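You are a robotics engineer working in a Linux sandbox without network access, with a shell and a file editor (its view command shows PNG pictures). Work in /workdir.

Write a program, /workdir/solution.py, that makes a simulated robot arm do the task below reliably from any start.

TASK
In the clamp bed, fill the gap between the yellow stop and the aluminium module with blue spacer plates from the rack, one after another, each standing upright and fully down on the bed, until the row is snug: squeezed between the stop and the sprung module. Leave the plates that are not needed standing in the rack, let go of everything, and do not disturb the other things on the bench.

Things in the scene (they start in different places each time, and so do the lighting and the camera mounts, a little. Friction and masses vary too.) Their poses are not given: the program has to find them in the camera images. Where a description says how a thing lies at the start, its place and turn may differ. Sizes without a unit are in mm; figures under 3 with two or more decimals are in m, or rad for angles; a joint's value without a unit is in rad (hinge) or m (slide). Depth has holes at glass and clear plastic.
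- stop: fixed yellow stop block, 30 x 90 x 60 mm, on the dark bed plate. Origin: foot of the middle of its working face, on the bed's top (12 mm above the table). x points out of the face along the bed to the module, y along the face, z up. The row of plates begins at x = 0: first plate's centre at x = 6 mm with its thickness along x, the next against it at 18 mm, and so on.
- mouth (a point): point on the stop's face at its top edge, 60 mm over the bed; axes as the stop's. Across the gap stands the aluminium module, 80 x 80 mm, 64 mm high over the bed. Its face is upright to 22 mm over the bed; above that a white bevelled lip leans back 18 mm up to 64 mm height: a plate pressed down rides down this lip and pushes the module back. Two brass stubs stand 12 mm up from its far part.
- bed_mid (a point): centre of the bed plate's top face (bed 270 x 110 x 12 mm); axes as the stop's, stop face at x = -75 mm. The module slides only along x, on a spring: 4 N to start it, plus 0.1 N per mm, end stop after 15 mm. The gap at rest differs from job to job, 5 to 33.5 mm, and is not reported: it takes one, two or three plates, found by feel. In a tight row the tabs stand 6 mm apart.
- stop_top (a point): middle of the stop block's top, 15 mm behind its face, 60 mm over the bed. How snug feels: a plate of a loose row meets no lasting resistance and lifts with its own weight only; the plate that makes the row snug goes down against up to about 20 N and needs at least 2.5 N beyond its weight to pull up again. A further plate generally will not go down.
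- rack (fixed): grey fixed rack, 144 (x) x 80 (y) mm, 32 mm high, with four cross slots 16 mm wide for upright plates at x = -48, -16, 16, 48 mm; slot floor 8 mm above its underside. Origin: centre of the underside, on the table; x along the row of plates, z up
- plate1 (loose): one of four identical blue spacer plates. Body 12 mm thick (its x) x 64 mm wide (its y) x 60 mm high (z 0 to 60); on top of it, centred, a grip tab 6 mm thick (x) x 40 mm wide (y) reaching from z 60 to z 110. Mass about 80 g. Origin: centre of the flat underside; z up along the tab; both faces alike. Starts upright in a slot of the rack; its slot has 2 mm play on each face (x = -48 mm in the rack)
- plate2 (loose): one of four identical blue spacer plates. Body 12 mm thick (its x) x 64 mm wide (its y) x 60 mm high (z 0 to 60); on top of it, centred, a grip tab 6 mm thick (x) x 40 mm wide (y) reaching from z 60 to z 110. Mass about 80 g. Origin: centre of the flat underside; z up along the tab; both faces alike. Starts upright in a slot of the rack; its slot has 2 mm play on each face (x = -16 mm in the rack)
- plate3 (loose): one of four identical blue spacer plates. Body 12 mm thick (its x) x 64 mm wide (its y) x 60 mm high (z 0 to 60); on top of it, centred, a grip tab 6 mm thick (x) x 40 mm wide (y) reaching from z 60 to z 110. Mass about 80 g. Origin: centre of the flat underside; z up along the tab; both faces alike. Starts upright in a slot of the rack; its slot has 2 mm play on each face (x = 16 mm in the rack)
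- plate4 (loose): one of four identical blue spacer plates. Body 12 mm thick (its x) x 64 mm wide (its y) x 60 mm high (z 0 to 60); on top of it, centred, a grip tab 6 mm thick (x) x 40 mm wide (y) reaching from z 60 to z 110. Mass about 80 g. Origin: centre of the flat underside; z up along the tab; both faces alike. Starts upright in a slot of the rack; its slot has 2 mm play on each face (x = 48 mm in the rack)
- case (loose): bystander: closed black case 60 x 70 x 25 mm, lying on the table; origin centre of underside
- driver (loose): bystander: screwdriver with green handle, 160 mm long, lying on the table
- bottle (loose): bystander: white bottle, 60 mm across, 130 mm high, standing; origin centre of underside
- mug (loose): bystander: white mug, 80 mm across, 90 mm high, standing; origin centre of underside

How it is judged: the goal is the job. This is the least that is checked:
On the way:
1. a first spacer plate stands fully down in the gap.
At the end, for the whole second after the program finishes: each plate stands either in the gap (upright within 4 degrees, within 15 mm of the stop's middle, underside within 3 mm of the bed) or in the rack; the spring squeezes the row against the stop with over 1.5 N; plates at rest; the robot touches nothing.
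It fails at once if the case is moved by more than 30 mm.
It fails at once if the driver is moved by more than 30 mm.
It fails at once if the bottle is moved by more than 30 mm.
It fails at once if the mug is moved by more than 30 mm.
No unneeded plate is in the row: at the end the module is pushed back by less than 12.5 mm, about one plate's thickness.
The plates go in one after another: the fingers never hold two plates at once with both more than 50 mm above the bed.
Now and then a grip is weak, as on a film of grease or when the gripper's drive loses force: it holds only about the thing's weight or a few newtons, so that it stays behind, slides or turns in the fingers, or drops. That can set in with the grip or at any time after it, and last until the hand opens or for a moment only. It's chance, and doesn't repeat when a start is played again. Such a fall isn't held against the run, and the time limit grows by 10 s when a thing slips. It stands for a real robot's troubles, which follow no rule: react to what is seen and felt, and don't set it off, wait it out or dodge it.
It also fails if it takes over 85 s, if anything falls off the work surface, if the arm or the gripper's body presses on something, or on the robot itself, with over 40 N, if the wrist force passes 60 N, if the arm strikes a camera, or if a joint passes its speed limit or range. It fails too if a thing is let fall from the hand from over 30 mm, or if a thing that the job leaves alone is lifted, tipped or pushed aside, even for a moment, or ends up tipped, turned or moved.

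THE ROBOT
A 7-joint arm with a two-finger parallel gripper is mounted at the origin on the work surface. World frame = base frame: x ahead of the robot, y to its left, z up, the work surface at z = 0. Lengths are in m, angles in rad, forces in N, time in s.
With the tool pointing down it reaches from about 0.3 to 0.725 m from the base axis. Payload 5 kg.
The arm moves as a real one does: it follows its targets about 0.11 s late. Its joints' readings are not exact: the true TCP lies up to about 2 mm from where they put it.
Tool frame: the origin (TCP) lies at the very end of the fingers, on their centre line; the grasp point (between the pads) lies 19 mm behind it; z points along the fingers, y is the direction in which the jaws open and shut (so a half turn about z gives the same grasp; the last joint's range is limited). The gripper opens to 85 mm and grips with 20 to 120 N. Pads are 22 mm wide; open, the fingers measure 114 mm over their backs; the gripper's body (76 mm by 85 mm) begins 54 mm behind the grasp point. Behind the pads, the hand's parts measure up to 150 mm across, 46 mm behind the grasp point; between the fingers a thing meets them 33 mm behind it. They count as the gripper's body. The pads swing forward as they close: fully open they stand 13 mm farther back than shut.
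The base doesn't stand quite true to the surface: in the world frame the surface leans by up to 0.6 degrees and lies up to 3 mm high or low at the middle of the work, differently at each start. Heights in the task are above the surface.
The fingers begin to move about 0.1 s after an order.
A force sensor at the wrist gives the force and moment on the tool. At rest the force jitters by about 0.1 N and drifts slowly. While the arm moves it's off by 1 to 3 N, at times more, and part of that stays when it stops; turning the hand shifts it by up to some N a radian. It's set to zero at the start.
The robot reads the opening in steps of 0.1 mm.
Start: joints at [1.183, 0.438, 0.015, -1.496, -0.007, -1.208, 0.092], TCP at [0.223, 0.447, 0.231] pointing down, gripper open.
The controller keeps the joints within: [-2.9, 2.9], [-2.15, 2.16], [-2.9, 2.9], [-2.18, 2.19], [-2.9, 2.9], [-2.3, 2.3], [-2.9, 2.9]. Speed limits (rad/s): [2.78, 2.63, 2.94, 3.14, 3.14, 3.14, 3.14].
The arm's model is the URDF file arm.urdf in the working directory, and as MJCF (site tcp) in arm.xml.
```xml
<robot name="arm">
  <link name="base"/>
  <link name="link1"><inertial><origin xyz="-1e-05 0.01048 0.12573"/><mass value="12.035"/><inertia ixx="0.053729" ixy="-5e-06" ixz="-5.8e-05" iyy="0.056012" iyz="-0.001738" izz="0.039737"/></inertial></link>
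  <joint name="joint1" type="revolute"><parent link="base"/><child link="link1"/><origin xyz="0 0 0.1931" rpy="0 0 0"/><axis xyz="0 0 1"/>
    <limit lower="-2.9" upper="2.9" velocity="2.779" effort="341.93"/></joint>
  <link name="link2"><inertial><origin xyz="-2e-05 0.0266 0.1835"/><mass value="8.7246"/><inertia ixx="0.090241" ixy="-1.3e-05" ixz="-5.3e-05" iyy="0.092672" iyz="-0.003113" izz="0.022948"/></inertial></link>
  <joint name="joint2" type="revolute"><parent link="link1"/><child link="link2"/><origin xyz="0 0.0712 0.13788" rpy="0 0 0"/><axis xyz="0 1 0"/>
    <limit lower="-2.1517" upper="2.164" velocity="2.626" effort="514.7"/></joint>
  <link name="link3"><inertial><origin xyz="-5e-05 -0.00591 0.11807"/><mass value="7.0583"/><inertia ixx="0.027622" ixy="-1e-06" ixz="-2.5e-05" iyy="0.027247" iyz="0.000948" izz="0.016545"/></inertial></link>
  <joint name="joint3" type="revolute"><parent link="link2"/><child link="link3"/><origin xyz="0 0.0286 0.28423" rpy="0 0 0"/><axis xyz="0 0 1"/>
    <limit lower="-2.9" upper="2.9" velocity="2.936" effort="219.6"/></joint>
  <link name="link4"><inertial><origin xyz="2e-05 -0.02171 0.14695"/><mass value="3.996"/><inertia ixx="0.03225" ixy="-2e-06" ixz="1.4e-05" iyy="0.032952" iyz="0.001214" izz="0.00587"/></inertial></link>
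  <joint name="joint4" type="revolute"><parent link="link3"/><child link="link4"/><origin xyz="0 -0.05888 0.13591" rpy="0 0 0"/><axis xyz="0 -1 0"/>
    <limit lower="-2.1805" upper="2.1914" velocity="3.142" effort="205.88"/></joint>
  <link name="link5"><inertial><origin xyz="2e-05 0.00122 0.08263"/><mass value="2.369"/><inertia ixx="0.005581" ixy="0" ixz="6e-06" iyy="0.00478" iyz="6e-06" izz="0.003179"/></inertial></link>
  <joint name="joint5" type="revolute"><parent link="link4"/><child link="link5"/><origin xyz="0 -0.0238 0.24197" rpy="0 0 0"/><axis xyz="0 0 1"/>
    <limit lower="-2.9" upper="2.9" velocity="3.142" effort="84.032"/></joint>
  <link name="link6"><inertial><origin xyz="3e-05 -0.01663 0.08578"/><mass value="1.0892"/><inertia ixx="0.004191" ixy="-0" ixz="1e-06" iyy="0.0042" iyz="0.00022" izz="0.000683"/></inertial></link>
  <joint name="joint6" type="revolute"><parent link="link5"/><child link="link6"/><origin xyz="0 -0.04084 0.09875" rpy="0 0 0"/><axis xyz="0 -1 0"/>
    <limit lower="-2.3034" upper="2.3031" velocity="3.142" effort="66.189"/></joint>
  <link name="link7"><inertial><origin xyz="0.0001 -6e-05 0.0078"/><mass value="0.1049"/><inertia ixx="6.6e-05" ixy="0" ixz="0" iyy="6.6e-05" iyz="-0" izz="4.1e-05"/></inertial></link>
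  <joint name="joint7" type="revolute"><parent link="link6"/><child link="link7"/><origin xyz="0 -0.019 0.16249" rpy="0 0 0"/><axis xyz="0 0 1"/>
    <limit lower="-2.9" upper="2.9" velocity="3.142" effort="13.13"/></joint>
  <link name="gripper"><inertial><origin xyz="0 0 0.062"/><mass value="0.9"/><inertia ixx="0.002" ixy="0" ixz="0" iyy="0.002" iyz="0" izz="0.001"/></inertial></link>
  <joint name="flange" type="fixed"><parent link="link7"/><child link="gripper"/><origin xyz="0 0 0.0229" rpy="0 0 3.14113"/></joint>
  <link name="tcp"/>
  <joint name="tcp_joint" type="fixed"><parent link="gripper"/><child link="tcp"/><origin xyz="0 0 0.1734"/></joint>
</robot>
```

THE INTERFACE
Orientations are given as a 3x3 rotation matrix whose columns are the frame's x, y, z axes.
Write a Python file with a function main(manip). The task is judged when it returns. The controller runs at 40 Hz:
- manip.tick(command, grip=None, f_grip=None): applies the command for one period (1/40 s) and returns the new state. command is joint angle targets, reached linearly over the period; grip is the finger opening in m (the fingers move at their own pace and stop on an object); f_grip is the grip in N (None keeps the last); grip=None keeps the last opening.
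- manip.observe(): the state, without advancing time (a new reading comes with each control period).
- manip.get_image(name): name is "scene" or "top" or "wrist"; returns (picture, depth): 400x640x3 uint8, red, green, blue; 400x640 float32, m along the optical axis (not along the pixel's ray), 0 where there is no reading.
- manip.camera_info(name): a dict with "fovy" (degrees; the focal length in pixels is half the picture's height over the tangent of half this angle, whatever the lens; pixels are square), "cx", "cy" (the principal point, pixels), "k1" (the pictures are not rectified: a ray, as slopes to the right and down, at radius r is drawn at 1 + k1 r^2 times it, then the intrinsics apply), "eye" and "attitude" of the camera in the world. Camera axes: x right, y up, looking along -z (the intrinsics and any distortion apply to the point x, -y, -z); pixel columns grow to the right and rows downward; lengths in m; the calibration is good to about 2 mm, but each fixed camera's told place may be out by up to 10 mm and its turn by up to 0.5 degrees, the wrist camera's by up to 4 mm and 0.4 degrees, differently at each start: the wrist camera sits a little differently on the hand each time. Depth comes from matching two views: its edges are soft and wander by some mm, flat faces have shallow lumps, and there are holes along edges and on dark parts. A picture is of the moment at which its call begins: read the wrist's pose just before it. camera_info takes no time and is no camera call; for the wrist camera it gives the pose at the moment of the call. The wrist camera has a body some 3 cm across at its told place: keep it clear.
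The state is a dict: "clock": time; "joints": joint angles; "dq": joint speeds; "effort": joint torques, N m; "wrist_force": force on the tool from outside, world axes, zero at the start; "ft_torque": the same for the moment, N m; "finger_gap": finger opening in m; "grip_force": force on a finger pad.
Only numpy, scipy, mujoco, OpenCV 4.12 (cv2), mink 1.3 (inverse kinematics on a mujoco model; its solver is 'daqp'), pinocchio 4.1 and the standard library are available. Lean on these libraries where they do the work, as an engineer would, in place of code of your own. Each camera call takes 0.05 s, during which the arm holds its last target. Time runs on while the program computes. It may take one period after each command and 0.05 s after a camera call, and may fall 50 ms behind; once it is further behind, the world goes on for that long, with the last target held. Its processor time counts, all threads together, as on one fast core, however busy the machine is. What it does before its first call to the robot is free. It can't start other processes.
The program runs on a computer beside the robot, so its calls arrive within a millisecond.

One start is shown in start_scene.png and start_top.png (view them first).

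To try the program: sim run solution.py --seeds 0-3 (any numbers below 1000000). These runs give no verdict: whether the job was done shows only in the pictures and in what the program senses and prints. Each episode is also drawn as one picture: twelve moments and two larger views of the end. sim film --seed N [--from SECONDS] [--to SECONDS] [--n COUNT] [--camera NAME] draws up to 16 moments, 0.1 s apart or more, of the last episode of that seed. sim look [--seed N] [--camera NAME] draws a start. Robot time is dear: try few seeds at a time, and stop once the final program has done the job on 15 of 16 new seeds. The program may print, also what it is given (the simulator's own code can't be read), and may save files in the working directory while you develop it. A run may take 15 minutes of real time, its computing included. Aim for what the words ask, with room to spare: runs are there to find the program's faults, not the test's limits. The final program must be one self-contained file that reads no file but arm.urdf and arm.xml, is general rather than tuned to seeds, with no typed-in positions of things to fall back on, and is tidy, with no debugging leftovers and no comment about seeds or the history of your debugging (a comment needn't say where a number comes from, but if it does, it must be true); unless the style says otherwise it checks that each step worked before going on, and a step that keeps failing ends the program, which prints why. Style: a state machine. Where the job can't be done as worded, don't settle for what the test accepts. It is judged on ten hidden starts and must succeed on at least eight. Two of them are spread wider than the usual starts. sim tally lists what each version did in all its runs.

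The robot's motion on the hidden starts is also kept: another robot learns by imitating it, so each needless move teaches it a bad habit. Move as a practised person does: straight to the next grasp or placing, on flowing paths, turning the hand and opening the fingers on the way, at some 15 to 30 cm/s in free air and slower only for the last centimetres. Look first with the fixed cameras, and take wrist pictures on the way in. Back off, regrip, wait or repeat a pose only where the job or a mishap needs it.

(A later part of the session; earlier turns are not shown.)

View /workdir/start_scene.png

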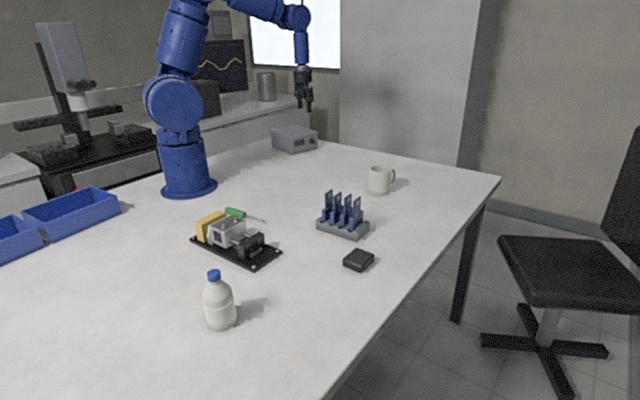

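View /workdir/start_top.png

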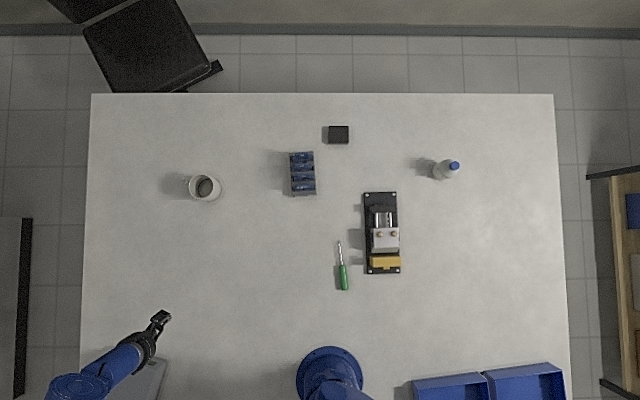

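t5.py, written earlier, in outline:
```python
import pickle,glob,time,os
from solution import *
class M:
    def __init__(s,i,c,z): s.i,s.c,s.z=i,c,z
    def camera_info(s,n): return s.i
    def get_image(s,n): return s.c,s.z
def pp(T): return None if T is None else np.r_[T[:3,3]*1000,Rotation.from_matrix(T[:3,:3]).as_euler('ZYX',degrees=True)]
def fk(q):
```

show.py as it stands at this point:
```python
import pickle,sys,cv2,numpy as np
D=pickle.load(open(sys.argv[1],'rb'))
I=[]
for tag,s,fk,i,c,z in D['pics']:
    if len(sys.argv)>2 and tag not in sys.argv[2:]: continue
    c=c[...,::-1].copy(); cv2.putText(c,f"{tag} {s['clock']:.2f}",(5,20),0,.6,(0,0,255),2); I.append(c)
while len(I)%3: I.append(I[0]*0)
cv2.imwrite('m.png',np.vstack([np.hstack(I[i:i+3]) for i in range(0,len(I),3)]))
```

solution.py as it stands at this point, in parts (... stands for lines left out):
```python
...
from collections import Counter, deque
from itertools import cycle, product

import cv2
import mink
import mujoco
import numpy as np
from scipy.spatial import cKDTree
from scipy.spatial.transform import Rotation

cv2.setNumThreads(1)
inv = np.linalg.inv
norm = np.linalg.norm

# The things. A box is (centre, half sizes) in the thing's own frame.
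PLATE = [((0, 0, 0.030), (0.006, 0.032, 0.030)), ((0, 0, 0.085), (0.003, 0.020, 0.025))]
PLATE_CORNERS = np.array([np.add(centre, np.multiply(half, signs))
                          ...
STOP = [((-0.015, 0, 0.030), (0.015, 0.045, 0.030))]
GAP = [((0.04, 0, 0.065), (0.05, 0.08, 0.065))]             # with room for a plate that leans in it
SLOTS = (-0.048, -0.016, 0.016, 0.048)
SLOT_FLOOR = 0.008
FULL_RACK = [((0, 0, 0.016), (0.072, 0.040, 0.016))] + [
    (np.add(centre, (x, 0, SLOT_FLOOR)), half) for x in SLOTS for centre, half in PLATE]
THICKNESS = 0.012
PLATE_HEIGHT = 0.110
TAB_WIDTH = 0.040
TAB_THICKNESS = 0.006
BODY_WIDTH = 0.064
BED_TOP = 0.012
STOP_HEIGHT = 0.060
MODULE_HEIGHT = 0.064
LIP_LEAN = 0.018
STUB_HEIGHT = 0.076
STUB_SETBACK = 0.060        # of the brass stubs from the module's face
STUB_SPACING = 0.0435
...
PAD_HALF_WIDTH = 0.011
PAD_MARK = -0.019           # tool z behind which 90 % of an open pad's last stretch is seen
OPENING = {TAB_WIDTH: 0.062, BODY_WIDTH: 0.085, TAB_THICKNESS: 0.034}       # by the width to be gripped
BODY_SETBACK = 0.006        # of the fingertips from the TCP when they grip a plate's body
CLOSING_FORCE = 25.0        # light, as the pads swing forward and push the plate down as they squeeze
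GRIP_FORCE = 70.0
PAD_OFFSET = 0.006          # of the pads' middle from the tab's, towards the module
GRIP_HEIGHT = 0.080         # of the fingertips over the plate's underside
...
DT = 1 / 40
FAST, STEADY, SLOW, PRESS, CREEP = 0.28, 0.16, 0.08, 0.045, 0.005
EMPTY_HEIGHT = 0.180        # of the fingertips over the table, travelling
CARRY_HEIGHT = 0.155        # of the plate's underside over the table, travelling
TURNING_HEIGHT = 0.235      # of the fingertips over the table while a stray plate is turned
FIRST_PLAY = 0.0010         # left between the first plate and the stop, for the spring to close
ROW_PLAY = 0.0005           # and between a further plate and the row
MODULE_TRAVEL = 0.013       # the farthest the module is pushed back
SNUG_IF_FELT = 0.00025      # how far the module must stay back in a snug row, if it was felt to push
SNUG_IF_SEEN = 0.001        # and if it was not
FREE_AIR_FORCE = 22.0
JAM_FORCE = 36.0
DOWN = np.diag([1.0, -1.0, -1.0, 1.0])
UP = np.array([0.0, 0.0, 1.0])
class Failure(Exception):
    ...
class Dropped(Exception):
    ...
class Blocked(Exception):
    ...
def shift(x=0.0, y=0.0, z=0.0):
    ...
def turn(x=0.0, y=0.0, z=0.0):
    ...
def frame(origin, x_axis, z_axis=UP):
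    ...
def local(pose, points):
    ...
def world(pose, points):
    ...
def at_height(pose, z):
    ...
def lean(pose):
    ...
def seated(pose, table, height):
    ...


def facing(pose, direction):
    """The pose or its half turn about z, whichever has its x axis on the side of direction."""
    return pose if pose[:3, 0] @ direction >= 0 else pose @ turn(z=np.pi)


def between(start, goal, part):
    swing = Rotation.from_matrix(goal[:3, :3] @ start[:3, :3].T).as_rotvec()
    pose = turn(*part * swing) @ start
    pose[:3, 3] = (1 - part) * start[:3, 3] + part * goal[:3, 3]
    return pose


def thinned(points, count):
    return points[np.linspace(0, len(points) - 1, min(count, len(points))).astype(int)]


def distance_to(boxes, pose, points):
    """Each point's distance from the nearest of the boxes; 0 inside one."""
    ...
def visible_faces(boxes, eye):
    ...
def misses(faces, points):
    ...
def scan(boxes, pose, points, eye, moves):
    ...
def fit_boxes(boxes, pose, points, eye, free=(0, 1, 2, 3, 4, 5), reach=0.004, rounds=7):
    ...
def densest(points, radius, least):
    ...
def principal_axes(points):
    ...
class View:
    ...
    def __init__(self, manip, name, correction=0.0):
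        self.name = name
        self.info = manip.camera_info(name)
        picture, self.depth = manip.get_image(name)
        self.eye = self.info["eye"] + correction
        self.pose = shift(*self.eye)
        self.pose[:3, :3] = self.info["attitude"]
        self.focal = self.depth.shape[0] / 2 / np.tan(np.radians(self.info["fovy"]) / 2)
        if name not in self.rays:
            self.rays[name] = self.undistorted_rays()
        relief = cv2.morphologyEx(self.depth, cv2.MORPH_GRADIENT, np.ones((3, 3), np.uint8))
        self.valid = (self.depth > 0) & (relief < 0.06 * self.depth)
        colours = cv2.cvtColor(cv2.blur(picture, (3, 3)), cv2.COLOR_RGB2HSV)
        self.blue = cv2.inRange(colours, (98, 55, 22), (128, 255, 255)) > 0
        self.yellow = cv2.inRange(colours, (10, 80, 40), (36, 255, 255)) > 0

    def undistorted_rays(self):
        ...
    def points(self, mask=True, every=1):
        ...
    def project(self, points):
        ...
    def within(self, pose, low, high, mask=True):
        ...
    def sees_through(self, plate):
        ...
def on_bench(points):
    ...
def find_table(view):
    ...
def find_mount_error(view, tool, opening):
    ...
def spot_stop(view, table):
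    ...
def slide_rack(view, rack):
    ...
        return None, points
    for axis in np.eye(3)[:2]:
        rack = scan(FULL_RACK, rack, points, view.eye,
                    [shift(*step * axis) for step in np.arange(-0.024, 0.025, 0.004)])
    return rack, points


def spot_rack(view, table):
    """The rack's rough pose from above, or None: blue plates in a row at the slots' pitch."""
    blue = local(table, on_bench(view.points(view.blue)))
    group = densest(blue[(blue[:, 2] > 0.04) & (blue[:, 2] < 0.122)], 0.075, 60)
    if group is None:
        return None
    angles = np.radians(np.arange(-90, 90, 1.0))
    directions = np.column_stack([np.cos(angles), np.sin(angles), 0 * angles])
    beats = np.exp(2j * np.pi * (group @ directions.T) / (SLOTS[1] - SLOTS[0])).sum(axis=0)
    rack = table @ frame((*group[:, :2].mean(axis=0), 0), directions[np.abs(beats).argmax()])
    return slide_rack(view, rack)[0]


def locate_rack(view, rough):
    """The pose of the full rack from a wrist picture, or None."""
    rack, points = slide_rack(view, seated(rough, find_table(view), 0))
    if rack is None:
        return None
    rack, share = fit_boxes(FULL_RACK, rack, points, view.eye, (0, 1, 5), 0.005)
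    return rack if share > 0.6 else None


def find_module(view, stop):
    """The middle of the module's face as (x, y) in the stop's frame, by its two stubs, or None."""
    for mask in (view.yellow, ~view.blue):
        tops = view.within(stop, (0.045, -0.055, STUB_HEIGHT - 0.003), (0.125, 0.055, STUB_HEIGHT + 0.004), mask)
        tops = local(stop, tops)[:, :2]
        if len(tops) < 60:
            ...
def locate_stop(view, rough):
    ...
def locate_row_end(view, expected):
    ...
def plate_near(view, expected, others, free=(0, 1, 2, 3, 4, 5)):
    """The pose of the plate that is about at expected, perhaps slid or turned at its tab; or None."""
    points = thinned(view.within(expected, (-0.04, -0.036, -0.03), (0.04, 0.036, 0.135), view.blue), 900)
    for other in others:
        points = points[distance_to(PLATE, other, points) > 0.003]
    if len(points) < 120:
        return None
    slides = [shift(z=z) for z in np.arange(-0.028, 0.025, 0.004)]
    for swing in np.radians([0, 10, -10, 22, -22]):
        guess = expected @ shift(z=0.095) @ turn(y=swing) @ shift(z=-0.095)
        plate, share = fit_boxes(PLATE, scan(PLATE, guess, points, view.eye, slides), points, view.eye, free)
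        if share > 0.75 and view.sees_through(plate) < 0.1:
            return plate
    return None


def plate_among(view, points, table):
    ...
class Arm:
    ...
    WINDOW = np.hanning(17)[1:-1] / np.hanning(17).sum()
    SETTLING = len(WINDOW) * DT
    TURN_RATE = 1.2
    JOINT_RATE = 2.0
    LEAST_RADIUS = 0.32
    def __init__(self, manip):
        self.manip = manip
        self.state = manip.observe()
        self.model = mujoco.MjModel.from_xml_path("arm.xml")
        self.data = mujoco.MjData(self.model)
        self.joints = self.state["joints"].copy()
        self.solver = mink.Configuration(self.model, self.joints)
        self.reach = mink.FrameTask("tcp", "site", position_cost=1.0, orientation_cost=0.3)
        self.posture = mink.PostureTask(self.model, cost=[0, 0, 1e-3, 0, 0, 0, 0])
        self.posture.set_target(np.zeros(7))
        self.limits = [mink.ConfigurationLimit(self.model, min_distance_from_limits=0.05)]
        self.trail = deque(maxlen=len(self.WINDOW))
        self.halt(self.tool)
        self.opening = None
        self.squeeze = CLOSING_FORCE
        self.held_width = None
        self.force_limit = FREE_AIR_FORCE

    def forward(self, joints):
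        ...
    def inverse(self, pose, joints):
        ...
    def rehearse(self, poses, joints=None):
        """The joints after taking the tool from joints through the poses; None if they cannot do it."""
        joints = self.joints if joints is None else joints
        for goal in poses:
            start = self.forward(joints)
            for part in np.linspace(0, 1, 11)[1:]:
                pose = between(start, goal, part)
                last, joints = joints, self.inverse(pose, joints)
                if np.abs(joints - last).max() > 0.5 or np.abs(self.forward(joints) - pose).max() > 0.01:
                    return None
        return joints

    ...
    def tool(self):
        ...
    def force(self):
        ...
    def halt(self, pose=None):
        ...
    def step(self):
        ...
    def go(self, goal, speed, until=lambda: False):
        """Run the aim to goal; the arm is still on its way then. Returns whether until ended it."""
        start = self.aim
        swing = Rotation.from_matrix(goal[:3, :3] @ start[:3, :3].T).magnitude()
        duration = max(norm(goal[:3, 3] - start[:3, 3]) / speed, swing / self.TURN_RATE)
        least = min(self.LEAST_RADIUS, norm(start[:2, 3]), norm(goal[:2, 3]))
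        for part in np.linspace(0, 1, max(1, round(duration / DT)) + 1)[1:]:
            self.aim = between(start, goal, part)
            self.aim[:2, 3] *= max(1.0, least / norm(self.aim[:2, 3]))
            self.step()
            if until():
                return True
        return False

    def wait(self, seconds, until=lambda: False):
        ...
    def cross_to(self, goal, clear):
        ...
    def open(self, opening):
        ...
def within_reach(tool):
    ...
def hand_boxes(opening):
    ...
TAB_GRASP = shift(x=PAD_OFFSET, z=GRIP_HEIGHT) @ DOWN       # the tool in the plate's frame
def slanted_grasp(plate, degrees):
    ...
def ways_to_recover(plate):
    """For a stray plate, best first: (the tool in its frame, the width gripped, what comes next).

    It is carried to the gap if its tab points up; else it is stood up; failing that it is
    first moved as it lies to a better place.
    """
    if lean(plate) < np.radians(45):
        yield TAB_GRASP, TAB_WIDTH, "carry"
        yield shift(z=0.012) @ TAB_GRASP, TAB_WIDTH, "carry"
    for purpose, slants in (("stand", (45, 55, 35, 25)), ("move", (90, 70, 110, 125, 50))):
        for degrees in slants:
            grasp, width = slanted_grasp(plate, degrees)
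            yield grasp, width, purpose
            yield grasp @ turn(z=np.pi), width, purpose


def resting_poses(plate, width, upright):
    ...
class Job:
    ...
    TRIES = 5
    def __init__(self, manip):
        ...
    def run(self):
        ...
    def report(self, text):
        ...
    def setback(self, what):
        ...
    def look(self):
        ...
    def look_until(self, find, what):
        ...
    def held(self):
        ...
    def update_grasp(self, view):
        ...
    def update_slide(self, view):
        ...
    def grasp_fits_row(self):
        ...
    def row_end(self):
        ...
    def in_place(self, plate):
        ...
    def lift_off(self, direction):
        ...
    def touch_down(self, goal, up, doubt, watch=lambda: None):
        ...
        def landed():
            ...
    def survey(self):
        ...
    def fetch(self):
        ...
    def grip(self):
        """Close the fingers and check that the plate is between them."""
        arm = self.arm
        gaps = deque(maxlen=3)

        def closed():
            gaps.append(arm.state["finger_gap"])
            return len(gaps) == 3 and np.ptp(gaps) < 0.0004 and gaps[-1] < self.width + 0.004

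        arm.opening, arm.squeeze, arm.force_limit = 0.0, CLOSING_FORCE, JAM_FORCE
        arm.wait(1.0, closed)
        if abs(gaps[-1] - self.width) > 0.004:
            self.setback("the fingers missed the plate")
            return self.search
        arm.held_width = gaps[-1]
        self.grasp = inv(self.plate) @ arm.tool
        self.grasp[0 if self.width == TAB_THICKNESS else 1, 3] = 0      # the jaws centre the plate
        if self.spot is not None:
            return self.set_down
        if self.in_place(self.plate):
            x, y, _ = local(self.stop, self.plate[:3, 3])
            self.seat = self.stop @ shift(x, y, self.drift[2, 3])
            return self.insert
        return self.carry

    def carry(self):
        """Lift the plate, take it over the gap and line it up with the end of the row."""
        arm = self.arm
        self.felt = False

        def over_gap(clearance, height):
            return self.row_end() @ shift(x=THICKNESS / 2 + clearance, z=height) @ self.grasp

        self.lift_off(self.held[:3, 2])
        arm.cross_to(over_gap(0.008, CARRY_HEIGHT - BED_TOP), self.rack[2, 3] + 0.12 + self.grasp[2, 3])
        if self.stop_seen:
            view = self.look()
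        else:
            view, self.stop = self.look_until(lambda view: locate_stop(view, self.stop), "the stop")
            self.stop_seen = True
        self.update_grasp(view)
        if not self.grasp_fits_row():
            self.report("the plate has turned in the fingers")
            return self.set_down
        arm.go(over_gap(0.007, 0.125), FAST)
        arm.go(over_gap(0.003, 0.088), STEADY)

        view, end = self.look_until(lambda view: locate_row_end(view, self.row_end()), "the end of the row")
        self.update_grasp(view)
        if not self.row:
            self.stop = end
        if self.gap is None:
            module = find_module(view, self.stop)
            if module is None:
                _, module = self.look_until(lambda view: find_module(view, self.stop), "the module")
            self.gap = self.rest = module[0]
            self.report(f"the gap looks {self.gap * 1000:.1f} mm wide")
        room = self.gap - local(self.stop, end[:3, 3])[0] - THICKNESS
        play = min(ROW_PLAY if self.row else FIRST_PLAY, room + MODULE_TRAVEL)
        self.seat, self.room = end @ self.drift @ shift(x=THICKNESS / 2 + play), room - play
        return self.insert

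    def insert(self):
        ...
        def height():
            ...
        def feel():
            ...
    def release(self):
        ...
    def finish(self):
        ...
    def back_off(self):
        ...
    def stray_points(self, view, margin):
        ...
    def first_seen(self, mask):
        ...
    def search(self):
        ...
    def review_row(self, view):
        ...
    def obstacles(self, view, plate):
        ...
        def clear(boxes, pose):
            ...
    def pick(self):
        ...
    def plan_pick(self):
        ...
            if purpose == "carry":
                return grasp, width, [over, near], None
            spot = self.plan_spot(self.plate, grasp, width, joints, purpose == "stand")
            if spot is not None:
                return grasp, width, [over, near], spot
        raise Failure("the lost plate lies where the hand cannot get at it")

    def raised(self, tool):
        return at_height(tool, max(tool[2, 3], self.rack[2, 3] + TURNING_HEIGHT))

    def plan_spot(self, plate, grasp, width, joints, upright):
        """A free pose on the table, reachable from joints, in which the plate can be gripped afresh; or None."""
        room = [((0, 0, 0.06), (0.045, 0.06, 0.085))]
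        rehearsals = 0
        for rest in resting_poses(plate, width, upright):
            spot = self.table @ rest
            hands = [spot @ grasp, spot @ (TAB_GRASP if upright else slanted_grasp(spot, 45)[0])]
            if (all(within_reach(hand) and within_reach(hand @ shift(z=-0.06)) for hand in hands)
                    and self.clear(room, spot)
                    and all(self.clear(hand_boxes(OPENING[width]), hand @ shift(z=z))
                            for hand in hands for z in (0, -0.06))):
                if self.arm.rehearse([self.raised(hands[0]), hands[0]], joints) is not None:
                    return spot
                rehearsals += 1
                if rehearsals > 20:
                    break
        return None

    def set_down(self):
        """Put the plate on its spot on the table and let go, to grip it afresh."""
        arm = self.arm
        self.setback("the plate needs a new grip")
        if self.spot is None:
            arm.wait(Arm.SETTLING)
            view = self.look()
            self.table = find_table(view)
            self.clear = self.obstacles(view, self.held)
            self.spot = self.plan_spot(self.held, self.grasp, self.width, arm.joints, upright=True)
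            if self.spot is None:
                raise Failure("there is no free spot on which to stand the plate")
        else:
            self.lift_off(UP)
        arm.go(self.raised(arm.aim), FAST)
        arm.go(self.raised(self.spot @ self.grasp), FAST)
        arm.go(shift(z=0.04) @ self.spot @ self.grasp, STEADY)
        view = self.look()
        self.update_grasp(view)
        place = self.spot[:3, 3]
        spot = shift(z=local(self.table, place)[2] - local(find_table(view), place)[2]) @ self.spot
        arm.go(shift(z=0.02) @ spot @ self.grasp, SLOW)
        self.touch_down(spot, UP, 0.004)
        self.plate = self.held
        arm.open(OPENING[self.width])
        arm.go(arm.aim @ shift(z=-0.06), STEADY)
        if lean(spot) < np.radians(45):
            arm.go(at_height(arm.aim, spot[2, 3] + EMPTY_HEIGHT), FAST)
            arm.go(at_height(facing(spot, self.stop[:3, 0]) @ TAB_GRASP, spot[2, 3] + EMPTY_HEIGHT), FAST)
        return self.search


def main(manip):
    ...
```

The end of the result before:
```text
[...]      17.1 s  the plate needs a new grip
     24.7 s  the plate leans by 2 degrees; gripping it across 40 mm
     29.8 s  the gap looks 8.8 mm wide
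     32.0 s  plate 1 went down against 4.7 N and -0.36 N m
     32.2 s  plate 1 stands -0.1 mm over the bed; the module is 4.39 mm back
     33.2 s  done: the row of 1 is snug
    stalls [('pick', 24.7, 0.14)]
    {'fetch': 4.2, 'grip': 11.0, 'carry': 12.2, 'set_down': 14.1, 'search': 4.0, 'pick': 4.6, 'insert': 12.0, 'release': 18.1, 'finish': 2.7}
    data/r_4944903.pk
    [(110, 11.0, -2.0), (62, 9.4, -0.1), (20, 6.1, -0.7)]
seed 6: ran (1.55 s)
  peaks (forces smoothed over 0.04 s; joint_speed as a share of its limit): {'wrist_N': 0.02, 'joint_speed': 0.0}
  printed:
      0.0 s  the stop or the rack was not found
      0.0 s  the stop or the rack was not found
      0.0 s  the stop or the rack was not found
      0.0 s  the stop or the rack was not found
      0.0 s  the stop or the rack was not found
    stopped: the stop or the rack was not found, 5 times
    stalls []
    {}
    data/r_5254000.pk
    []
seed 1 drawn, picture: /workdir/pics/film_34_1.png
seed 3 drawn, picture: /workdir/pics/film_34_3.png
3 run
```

```bash
cd /workdir; ls -lt data | head -4; sim film --seed 1 --from 6.4 --to 13.9 --n 16; cp data/r_5254000.pk data/s6.pk; cat > t8.py <<'E'
from t5 import *
D=pickle.load(open('data/s6.pk','rb')); i,c,z=D['pics'][0][3:]
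v=View(M(i,c,z),'top'); tb=find_table(v); print(pp(tb),pp(spot_stop(v,tb)),pp(spot_rack(v,tb)))
o=c[...,::-1].copy(); o2=o.copy(); o2[v.blue]=(255,255,0); o2[v.yellow]=(0,0,255)
cv2.imwrite('m.png',cv2.resize(np.hstack([o[100:320,160:480],o2[100:320,160:480]]),None,fx=3,fy=3,interpolation=0))
E
python t8.py
```

View /workdir/m.png

```text
total 366460
-rw-r--r-- 1 agent agent 27560154 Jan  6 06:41 r_4944903.pk
-rw-r--r-- 1 agent agent  8964163 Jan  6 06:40 r_5254000.pk
-rw-r--r-- 1 agent agent 14557207 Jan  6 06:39 r_4894124.pk
picture: /workdir/pics/part_2_1.png
[ 0.    0.    5.75 -0.    0.37 -0.26] [439.9  158.71  14.21  -4.36   0.35  -0.29] None
```

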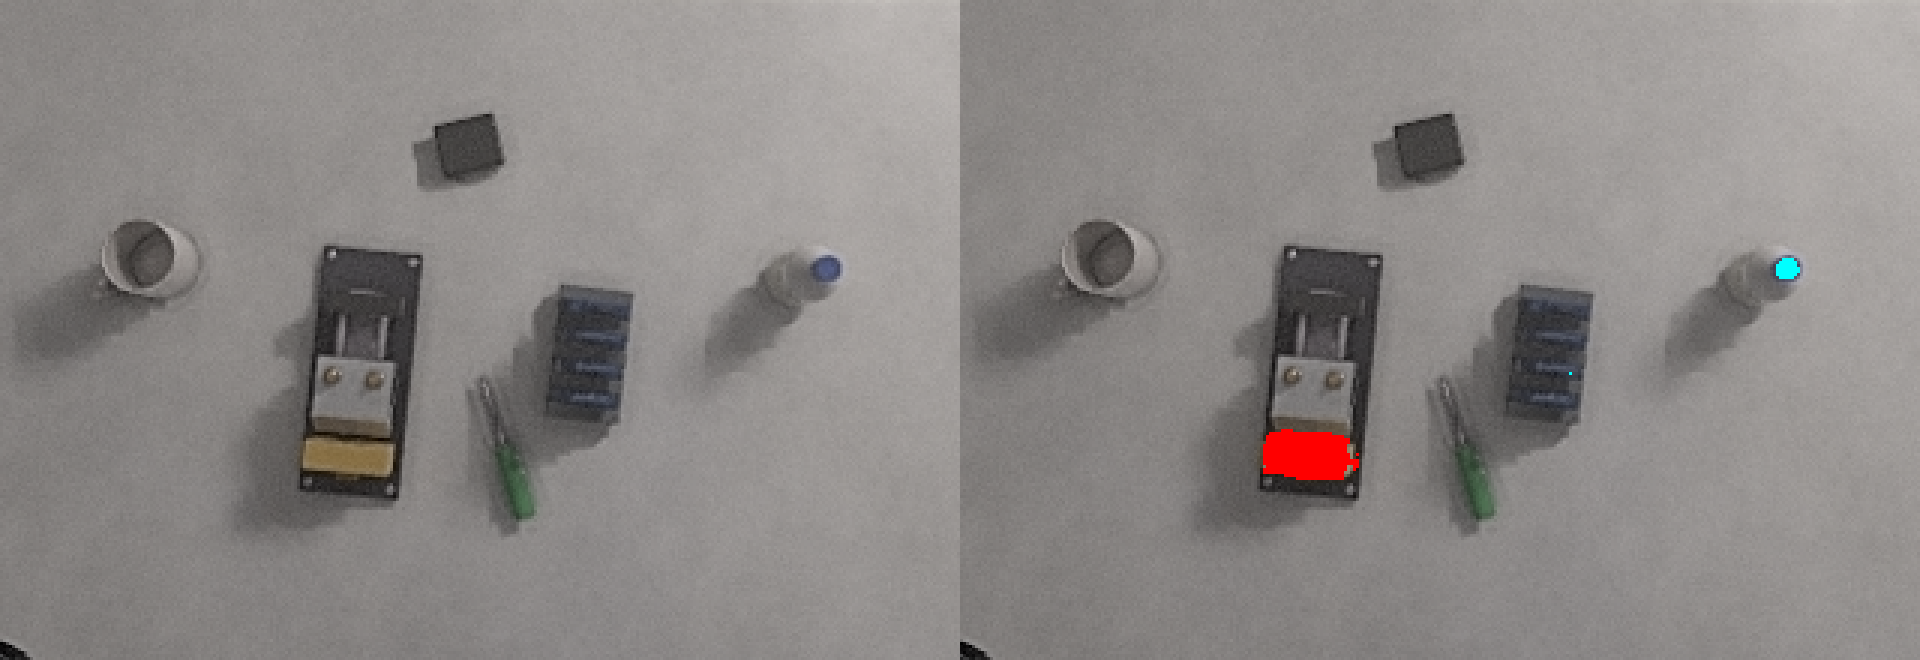

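View /workdir/pics/part_2_1.png

```bash
cd /workdir; python show.py data/r_4944903.pk search:wrist pick:wrist set_down:wrist
```

View /workdir/m.png

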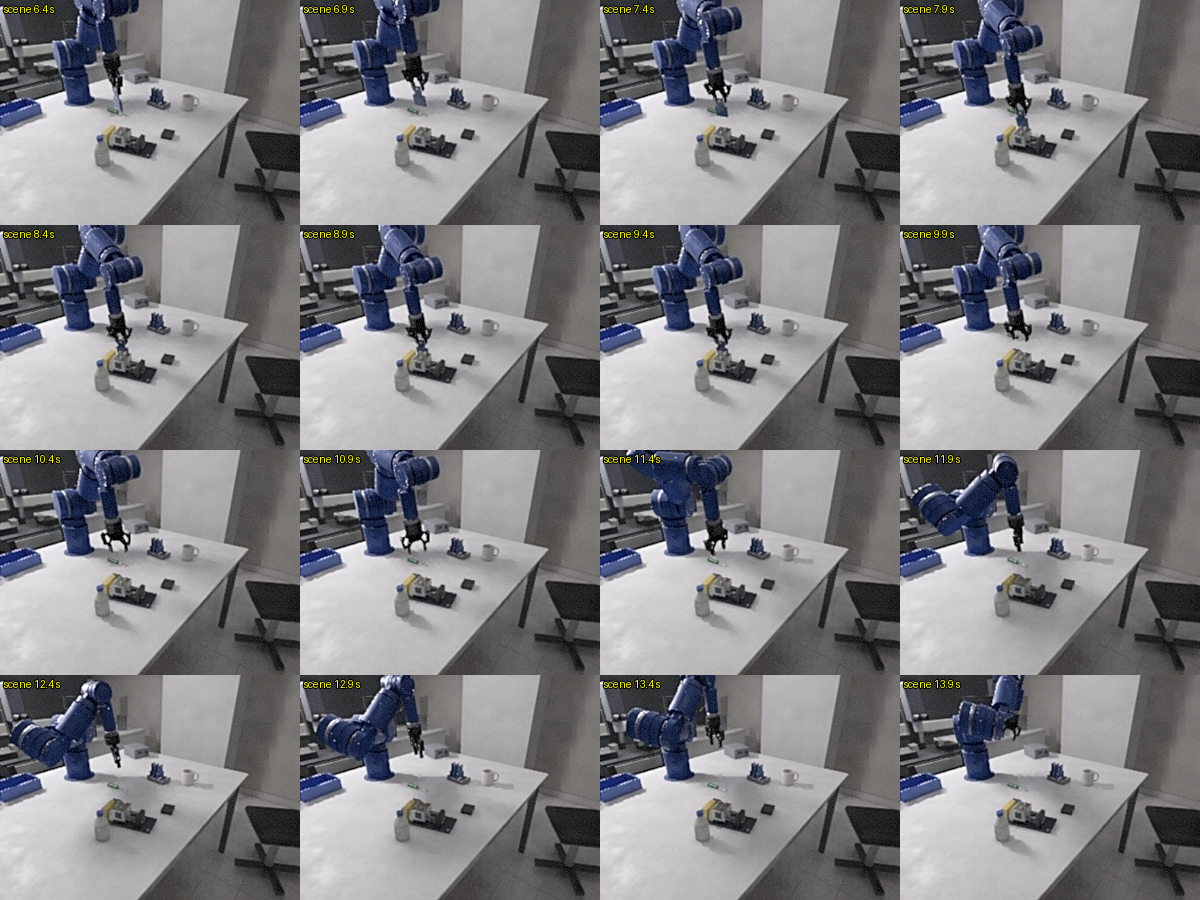

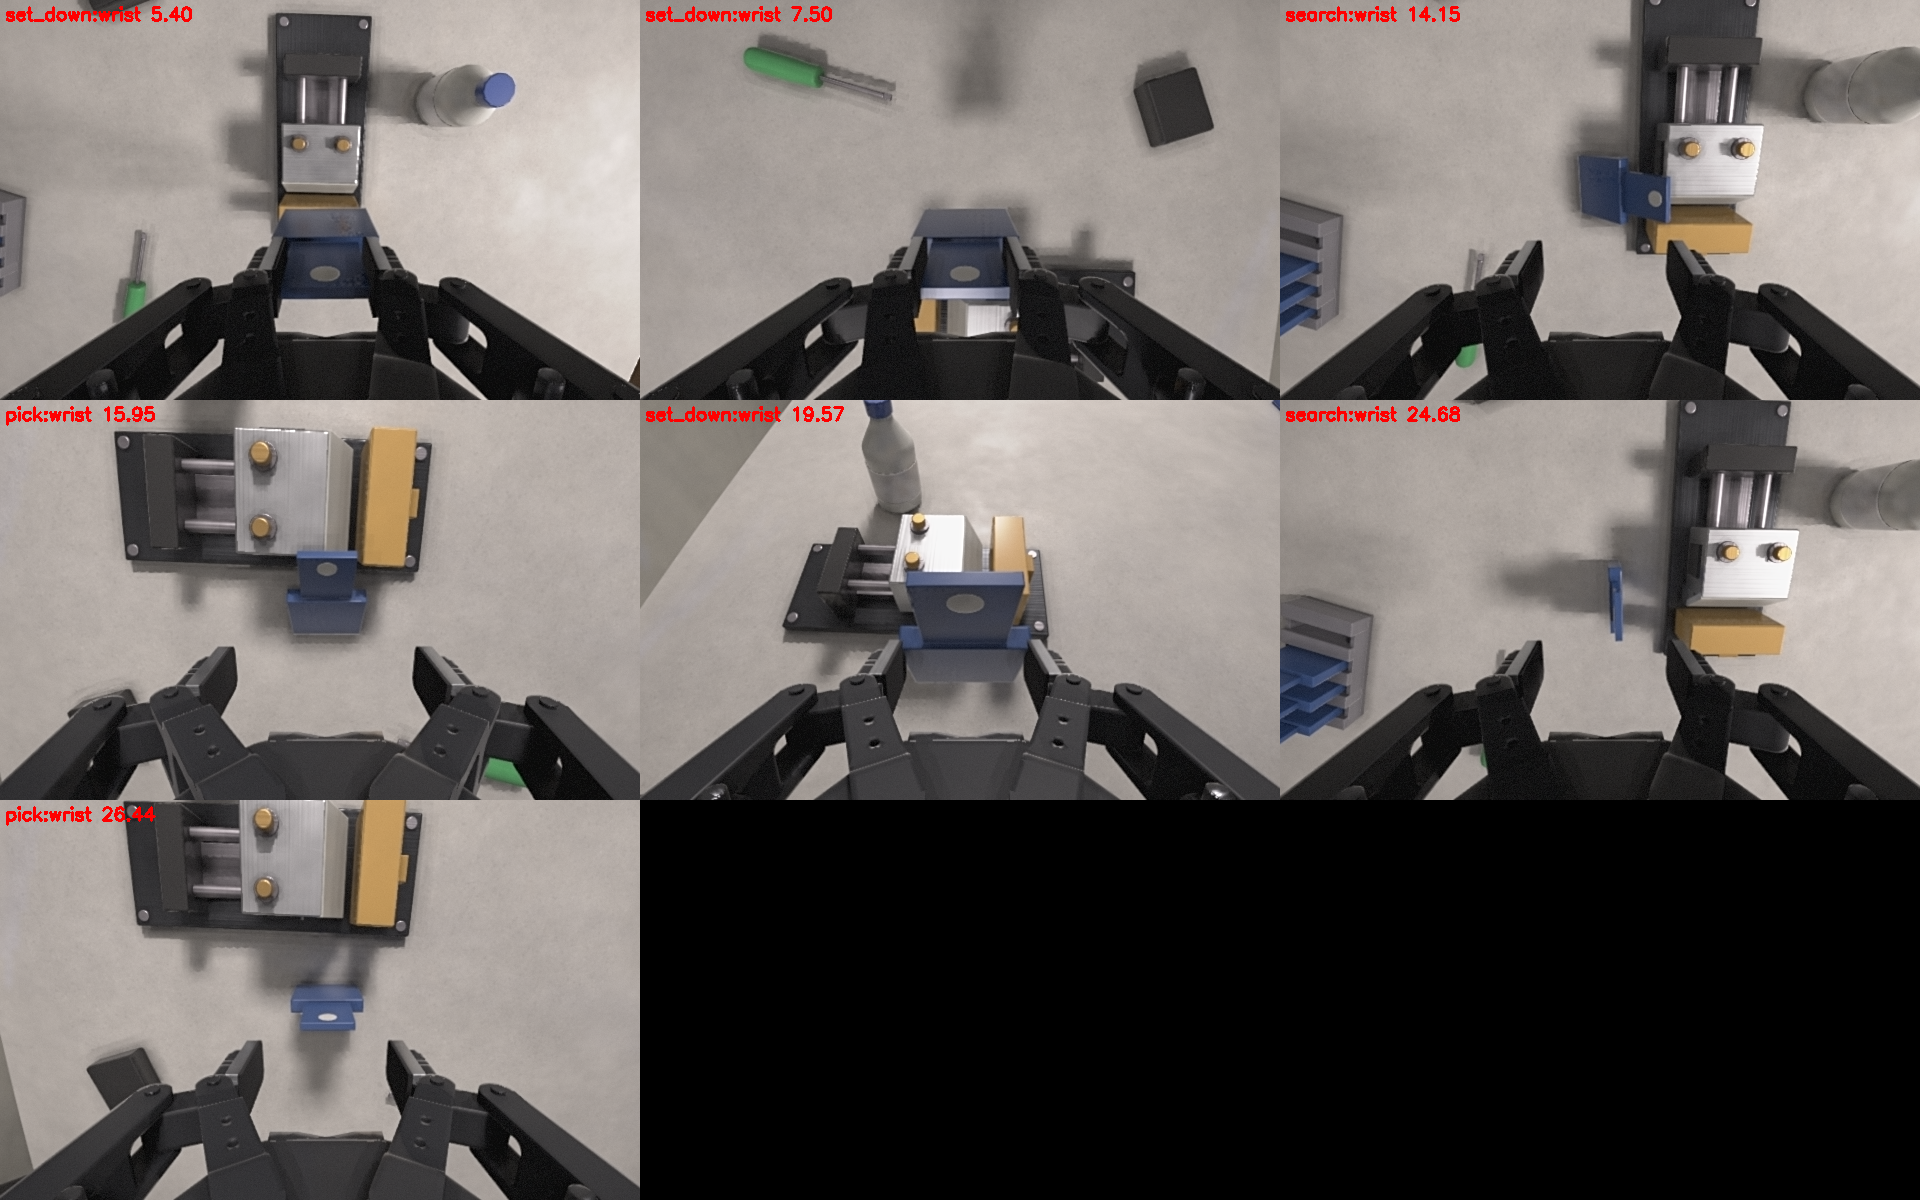

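```bash
cd /workdir; python - <<'E'
s=open('solution.py').read()
def R(a,b,n=1):
    global s
    assert s.count(a)>=1,a
    s=s.replace(a,b)
def B(start,end,new):
    global s
    a=s.index(start); b=s.index(end,a); s=s[:a]+new+s[b:]
B('def between(','def thinned','''def tilt_and_heading(tool):
    """A tool's tilt from pointing down, as a rotation vector, and its turn about the vertical.

    The turn is counted to either side of straight out from the base, as the last joint's range is.
    """
    axis = np.cross(-UP, tool[:3, 2])
    tilt = axis / np.sinc(lean(tool @ DOWN) / np.pi)
    x, y, _ = tool[:3, 0] @ turn(*tilt)[:3, :3]
    bearing = np.arctan2(tool[1, 3], tool[0, 3])
    return np.r_[tilt, bearing + (np.arctan2(y, x) - bearing + np.pi) % (2 * np.pi) - np.pi]


def between(start, goal, part):
    """The tool pose part of the way from start to goal."""
    *tilt, heading = (1 - part) * tilt_and_heading(start) + part * tilt_and_heading(goal)
    return shift(*(1 - part) * start[:3, 3] + part * goal[:3, 3]) @ turn(*tilt) @ turn(z=heading) @ DOWN


''')
R('swing = Rotation.from_matrix(goal[:3, :3] @ start[:3, :3].T).magnitude()','swing = norm(tilt_and_heading(goal) - tilt_and_heading(start))')
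R('from scipy.spatial.transform import Rotation\n','')
R('''        self.data = mujoco.MjData(self.model)
''','''        self.model.jnt_range[2] = -0.6, 0.6         # keeps the elbow up
        self.data = mujoco.MjData(self.model)
''')
R('''                if np.abs(joints - last).max() > 0.5 or np.abs(self.forward(joints) - pose).max() > 0.01:
''','''                wrist_straight = joints[5] > -0.2
                if (wrist_straight or np.abs(joints - last).max() > 0.6 or abs(joints[6]) > 2.7
                        or np.abs(self.forward(joints) - pose).max() > 0.01):
''')
R('''        arm = self.arm
        if lean(self.plate) < np.radians(45):
            self.plate = facing(self.plate, self.stop[:3, 0])
''','''        arm = self.arm
        if lean(self.plate) < np.radians(45):
            self.plate = self.handy(self.plate)
''')
R('facing(spot, self.stop[:3, 0]) @ TAB_GRASP','self.handy(spot) @ TAB_GRASP')
R('''    def raised(self''','''    def handy(self, plate):
        """Of an upright plate's two like frames, the one that asks least turning from here to the gap."""
        return facing(plate, 1.1 * self.stop[:3, 0] + self.arm.aim[:3, 0])

    def raised(self''')
R("spot @ (TAB_GRASP if upright else slanted_grasp(spot, 45)[0])]","spot @ (TAB_GRASP if upright else slanted_grasp(spot, 45)[0])]")
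R('''        yield shift(z=0.012) @ TAB_GRASP, TAB_WIDTH, "carry"
''','''        yield shift(z=0.012) @ TAB_GRASP, TAB_WIDTH, "carry"
''')
R('''        colours = cv2.cvtColor(cv2.blur(picture, (3, 3)), cv2.COLOR_RGB2HSV)
        self.blue = cv2.inRange(colours, (98, 55, 22), (128, 255, 255)) > 0
''','''        white = np.median(picture[::16, ::16].reshape(-1, 3), axis=0)
        picture = cv2.transform(cv2.blur(picture, (3, 3)), np.diag(white.mean() / white))
        colours = cv2.cvtColor(picture, cv2.COLOR_RGB2HSV)
        red, _, blue = cv2.split(picture)
        self.blue = (cv2.inRange(colours, (95, 40, 0), (130, 255, 255)) > 0) & (cv2.subtract(blue, red) > 10)
''')
B('def spot_rack(','def locate_rack','''def spot_rack(view, table):
    """The rack's rough pose from above, or None: of the tall things, the one most like it in shape."""
    tall = local(table, on_bench(view.points(~view.yellow)))
    tall = tall[(tall[:, 2] > 0.05) & (tall[:, 2] < 0.122)]
    angles = np.radians(np.arange(-90, 90, 1.0))
    directions = np.column_stack([np.cos(angles), np.sin(angles), 0 * angles])
    best, best_score = None, 150
    while (group := densest(tall, 0.08, 80)) is not None:
        middle = group.mean(axis=0)
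        tall = tall[norm(tall - middle, axis=1) > 0.08]
        # The plates' tabs make a comb at the slots' pitch.
        phases = np.exp(2j * np.pi * (group @ directions.T) / (SLOTS[1] - SLOTS[0]))
        along = directions[np.abs((group[:, 2] - 0.05) @ phases).argmax()]
        rack, points = slide_rack(view, table @ frame((*middle[:2], 0), along))
        if rack is not None:
            rack, _ = fit_boxes(FULL_RACK, rack, points, view.eye, (0, 1, 5), 0.006)
            hits = norm(misses(visible_faces(FULL_RACK, local(rack, view.eye)), local(rack, points)), axis=1) < 0.003
            if np.sum(hits) - np.sum(~hits) > best_score:
                best, best_score = rack, np.sum(hits) - np.sum(~hits)
    return best


''')
R('''    points = thinned(view.within(expected, (-0.04, -0.036, -0.03), (0.04, 0.036, 0.135), view.blue), 900)
''','''    # Glare can hide the blue, so whatever lies right along the plate's middle counts too.
    points = np.vstack([view.within(expected, (-0.04, -0.036, -0.03), (0.04, 0.036, 0.135), view.blue),
                        view.within(expected, (-0.007, -0.016, 0.015), (0.008, 0.016, 0.125), ~view.blue)])
    points = thinned(points, 900)
''')
open('solution.py','w').write(s)
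E
cat > t9.py <<'E'
from t5 import *
import solution as S
T=[pickle.load(open(f,'rb'))['top'] for f in sorted(glob.glob('data/p0*'),key=os.path.getmtime)]+[pickle.load(open('data/s6.pk','rb'))['pics'][0][3:]]
o=S.slide_rack
def sl(v,r):
    r,p=o(v,r)
    if r is not None:
        r2,_=fit_boxes(FULL_RACK,r,p,v.eye,(0,1,5),.006); h=norm(misses(visible_faces(FULL_RACK,local(r2,v.eye)),local(r2,p)),axis=1)<.003; print('      cand',pp(r2)[[0,1,3]],h.sum(),(~h).sum())
    return r,p
S.slide_rack=sl; I=[]
for t in T:
    v=View(M(*t),'top'); tb=find_table(v); print(pp(spot_stop(v,tb)),pp(tm(spot_rack,v,tb)))
def ov(v,c):
    o=c[...,::-1].copy(); o[v.blue]=(255,255,0); o[v.yellow]=(0,0,255); return o
I=[ov(View(M(*t),'top'),t[1]) for t in (T[6],T[1],T[3])]
for f,idx in (('r_4944903',(3,5,8)),('r_4894124',(2,4,6)),('r_4883543',(4,6,-1)),('r_4915015',(2,4,-1))):
    D=pickle.load(open(f'data/{f}.pk','rb'))
    for k in idx: p=D['pics'][k]; I.append(ov(View(M(*p[3:]),'wrist'),p[4]))
cv2.imwrite('m.png',np.vstack([np.hstack(I[i:i+3]) for i in range(0,len(I),3)]))
a=shift(.5,.1,.2)@turn(.3,-.4,0)@turn(z=2.)@DOWN; b=shift(.4,-.1,.2)@turn(-.5,.2,0)@turn(z=-2.)@DOWN
print(abs(between(a,b,0)-a).max(),abs(between(a,b,1)-b).max(),tilt_and_heading(between(a,b,.5)))
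E
OMP_NUM_THREADS=1 python t9.py
```

View /workdir/m.png

```text
Traceback (most recent call last):
  File "/workdir/t9.py", line 12, in <module>
    v=View(M(*t),'top'); tb=find_table(v); print(pp(spot_stop(v,tb)),pp(tm(spot_rack,v,tb)))
                                                 ~~^^^^^^^^^^^^^^^^^
  File "/workdir/t5.py", line 8, in pp
    def pp(T): return None if T is None else np.r_[T[:3,3]*1000,Rotation.from_matrix(T[:3,:3]).as_euler('ZYX',degrees=True)]
                                                                ^^^^^^^^
NameError: name 'Rotation' is not defined
```

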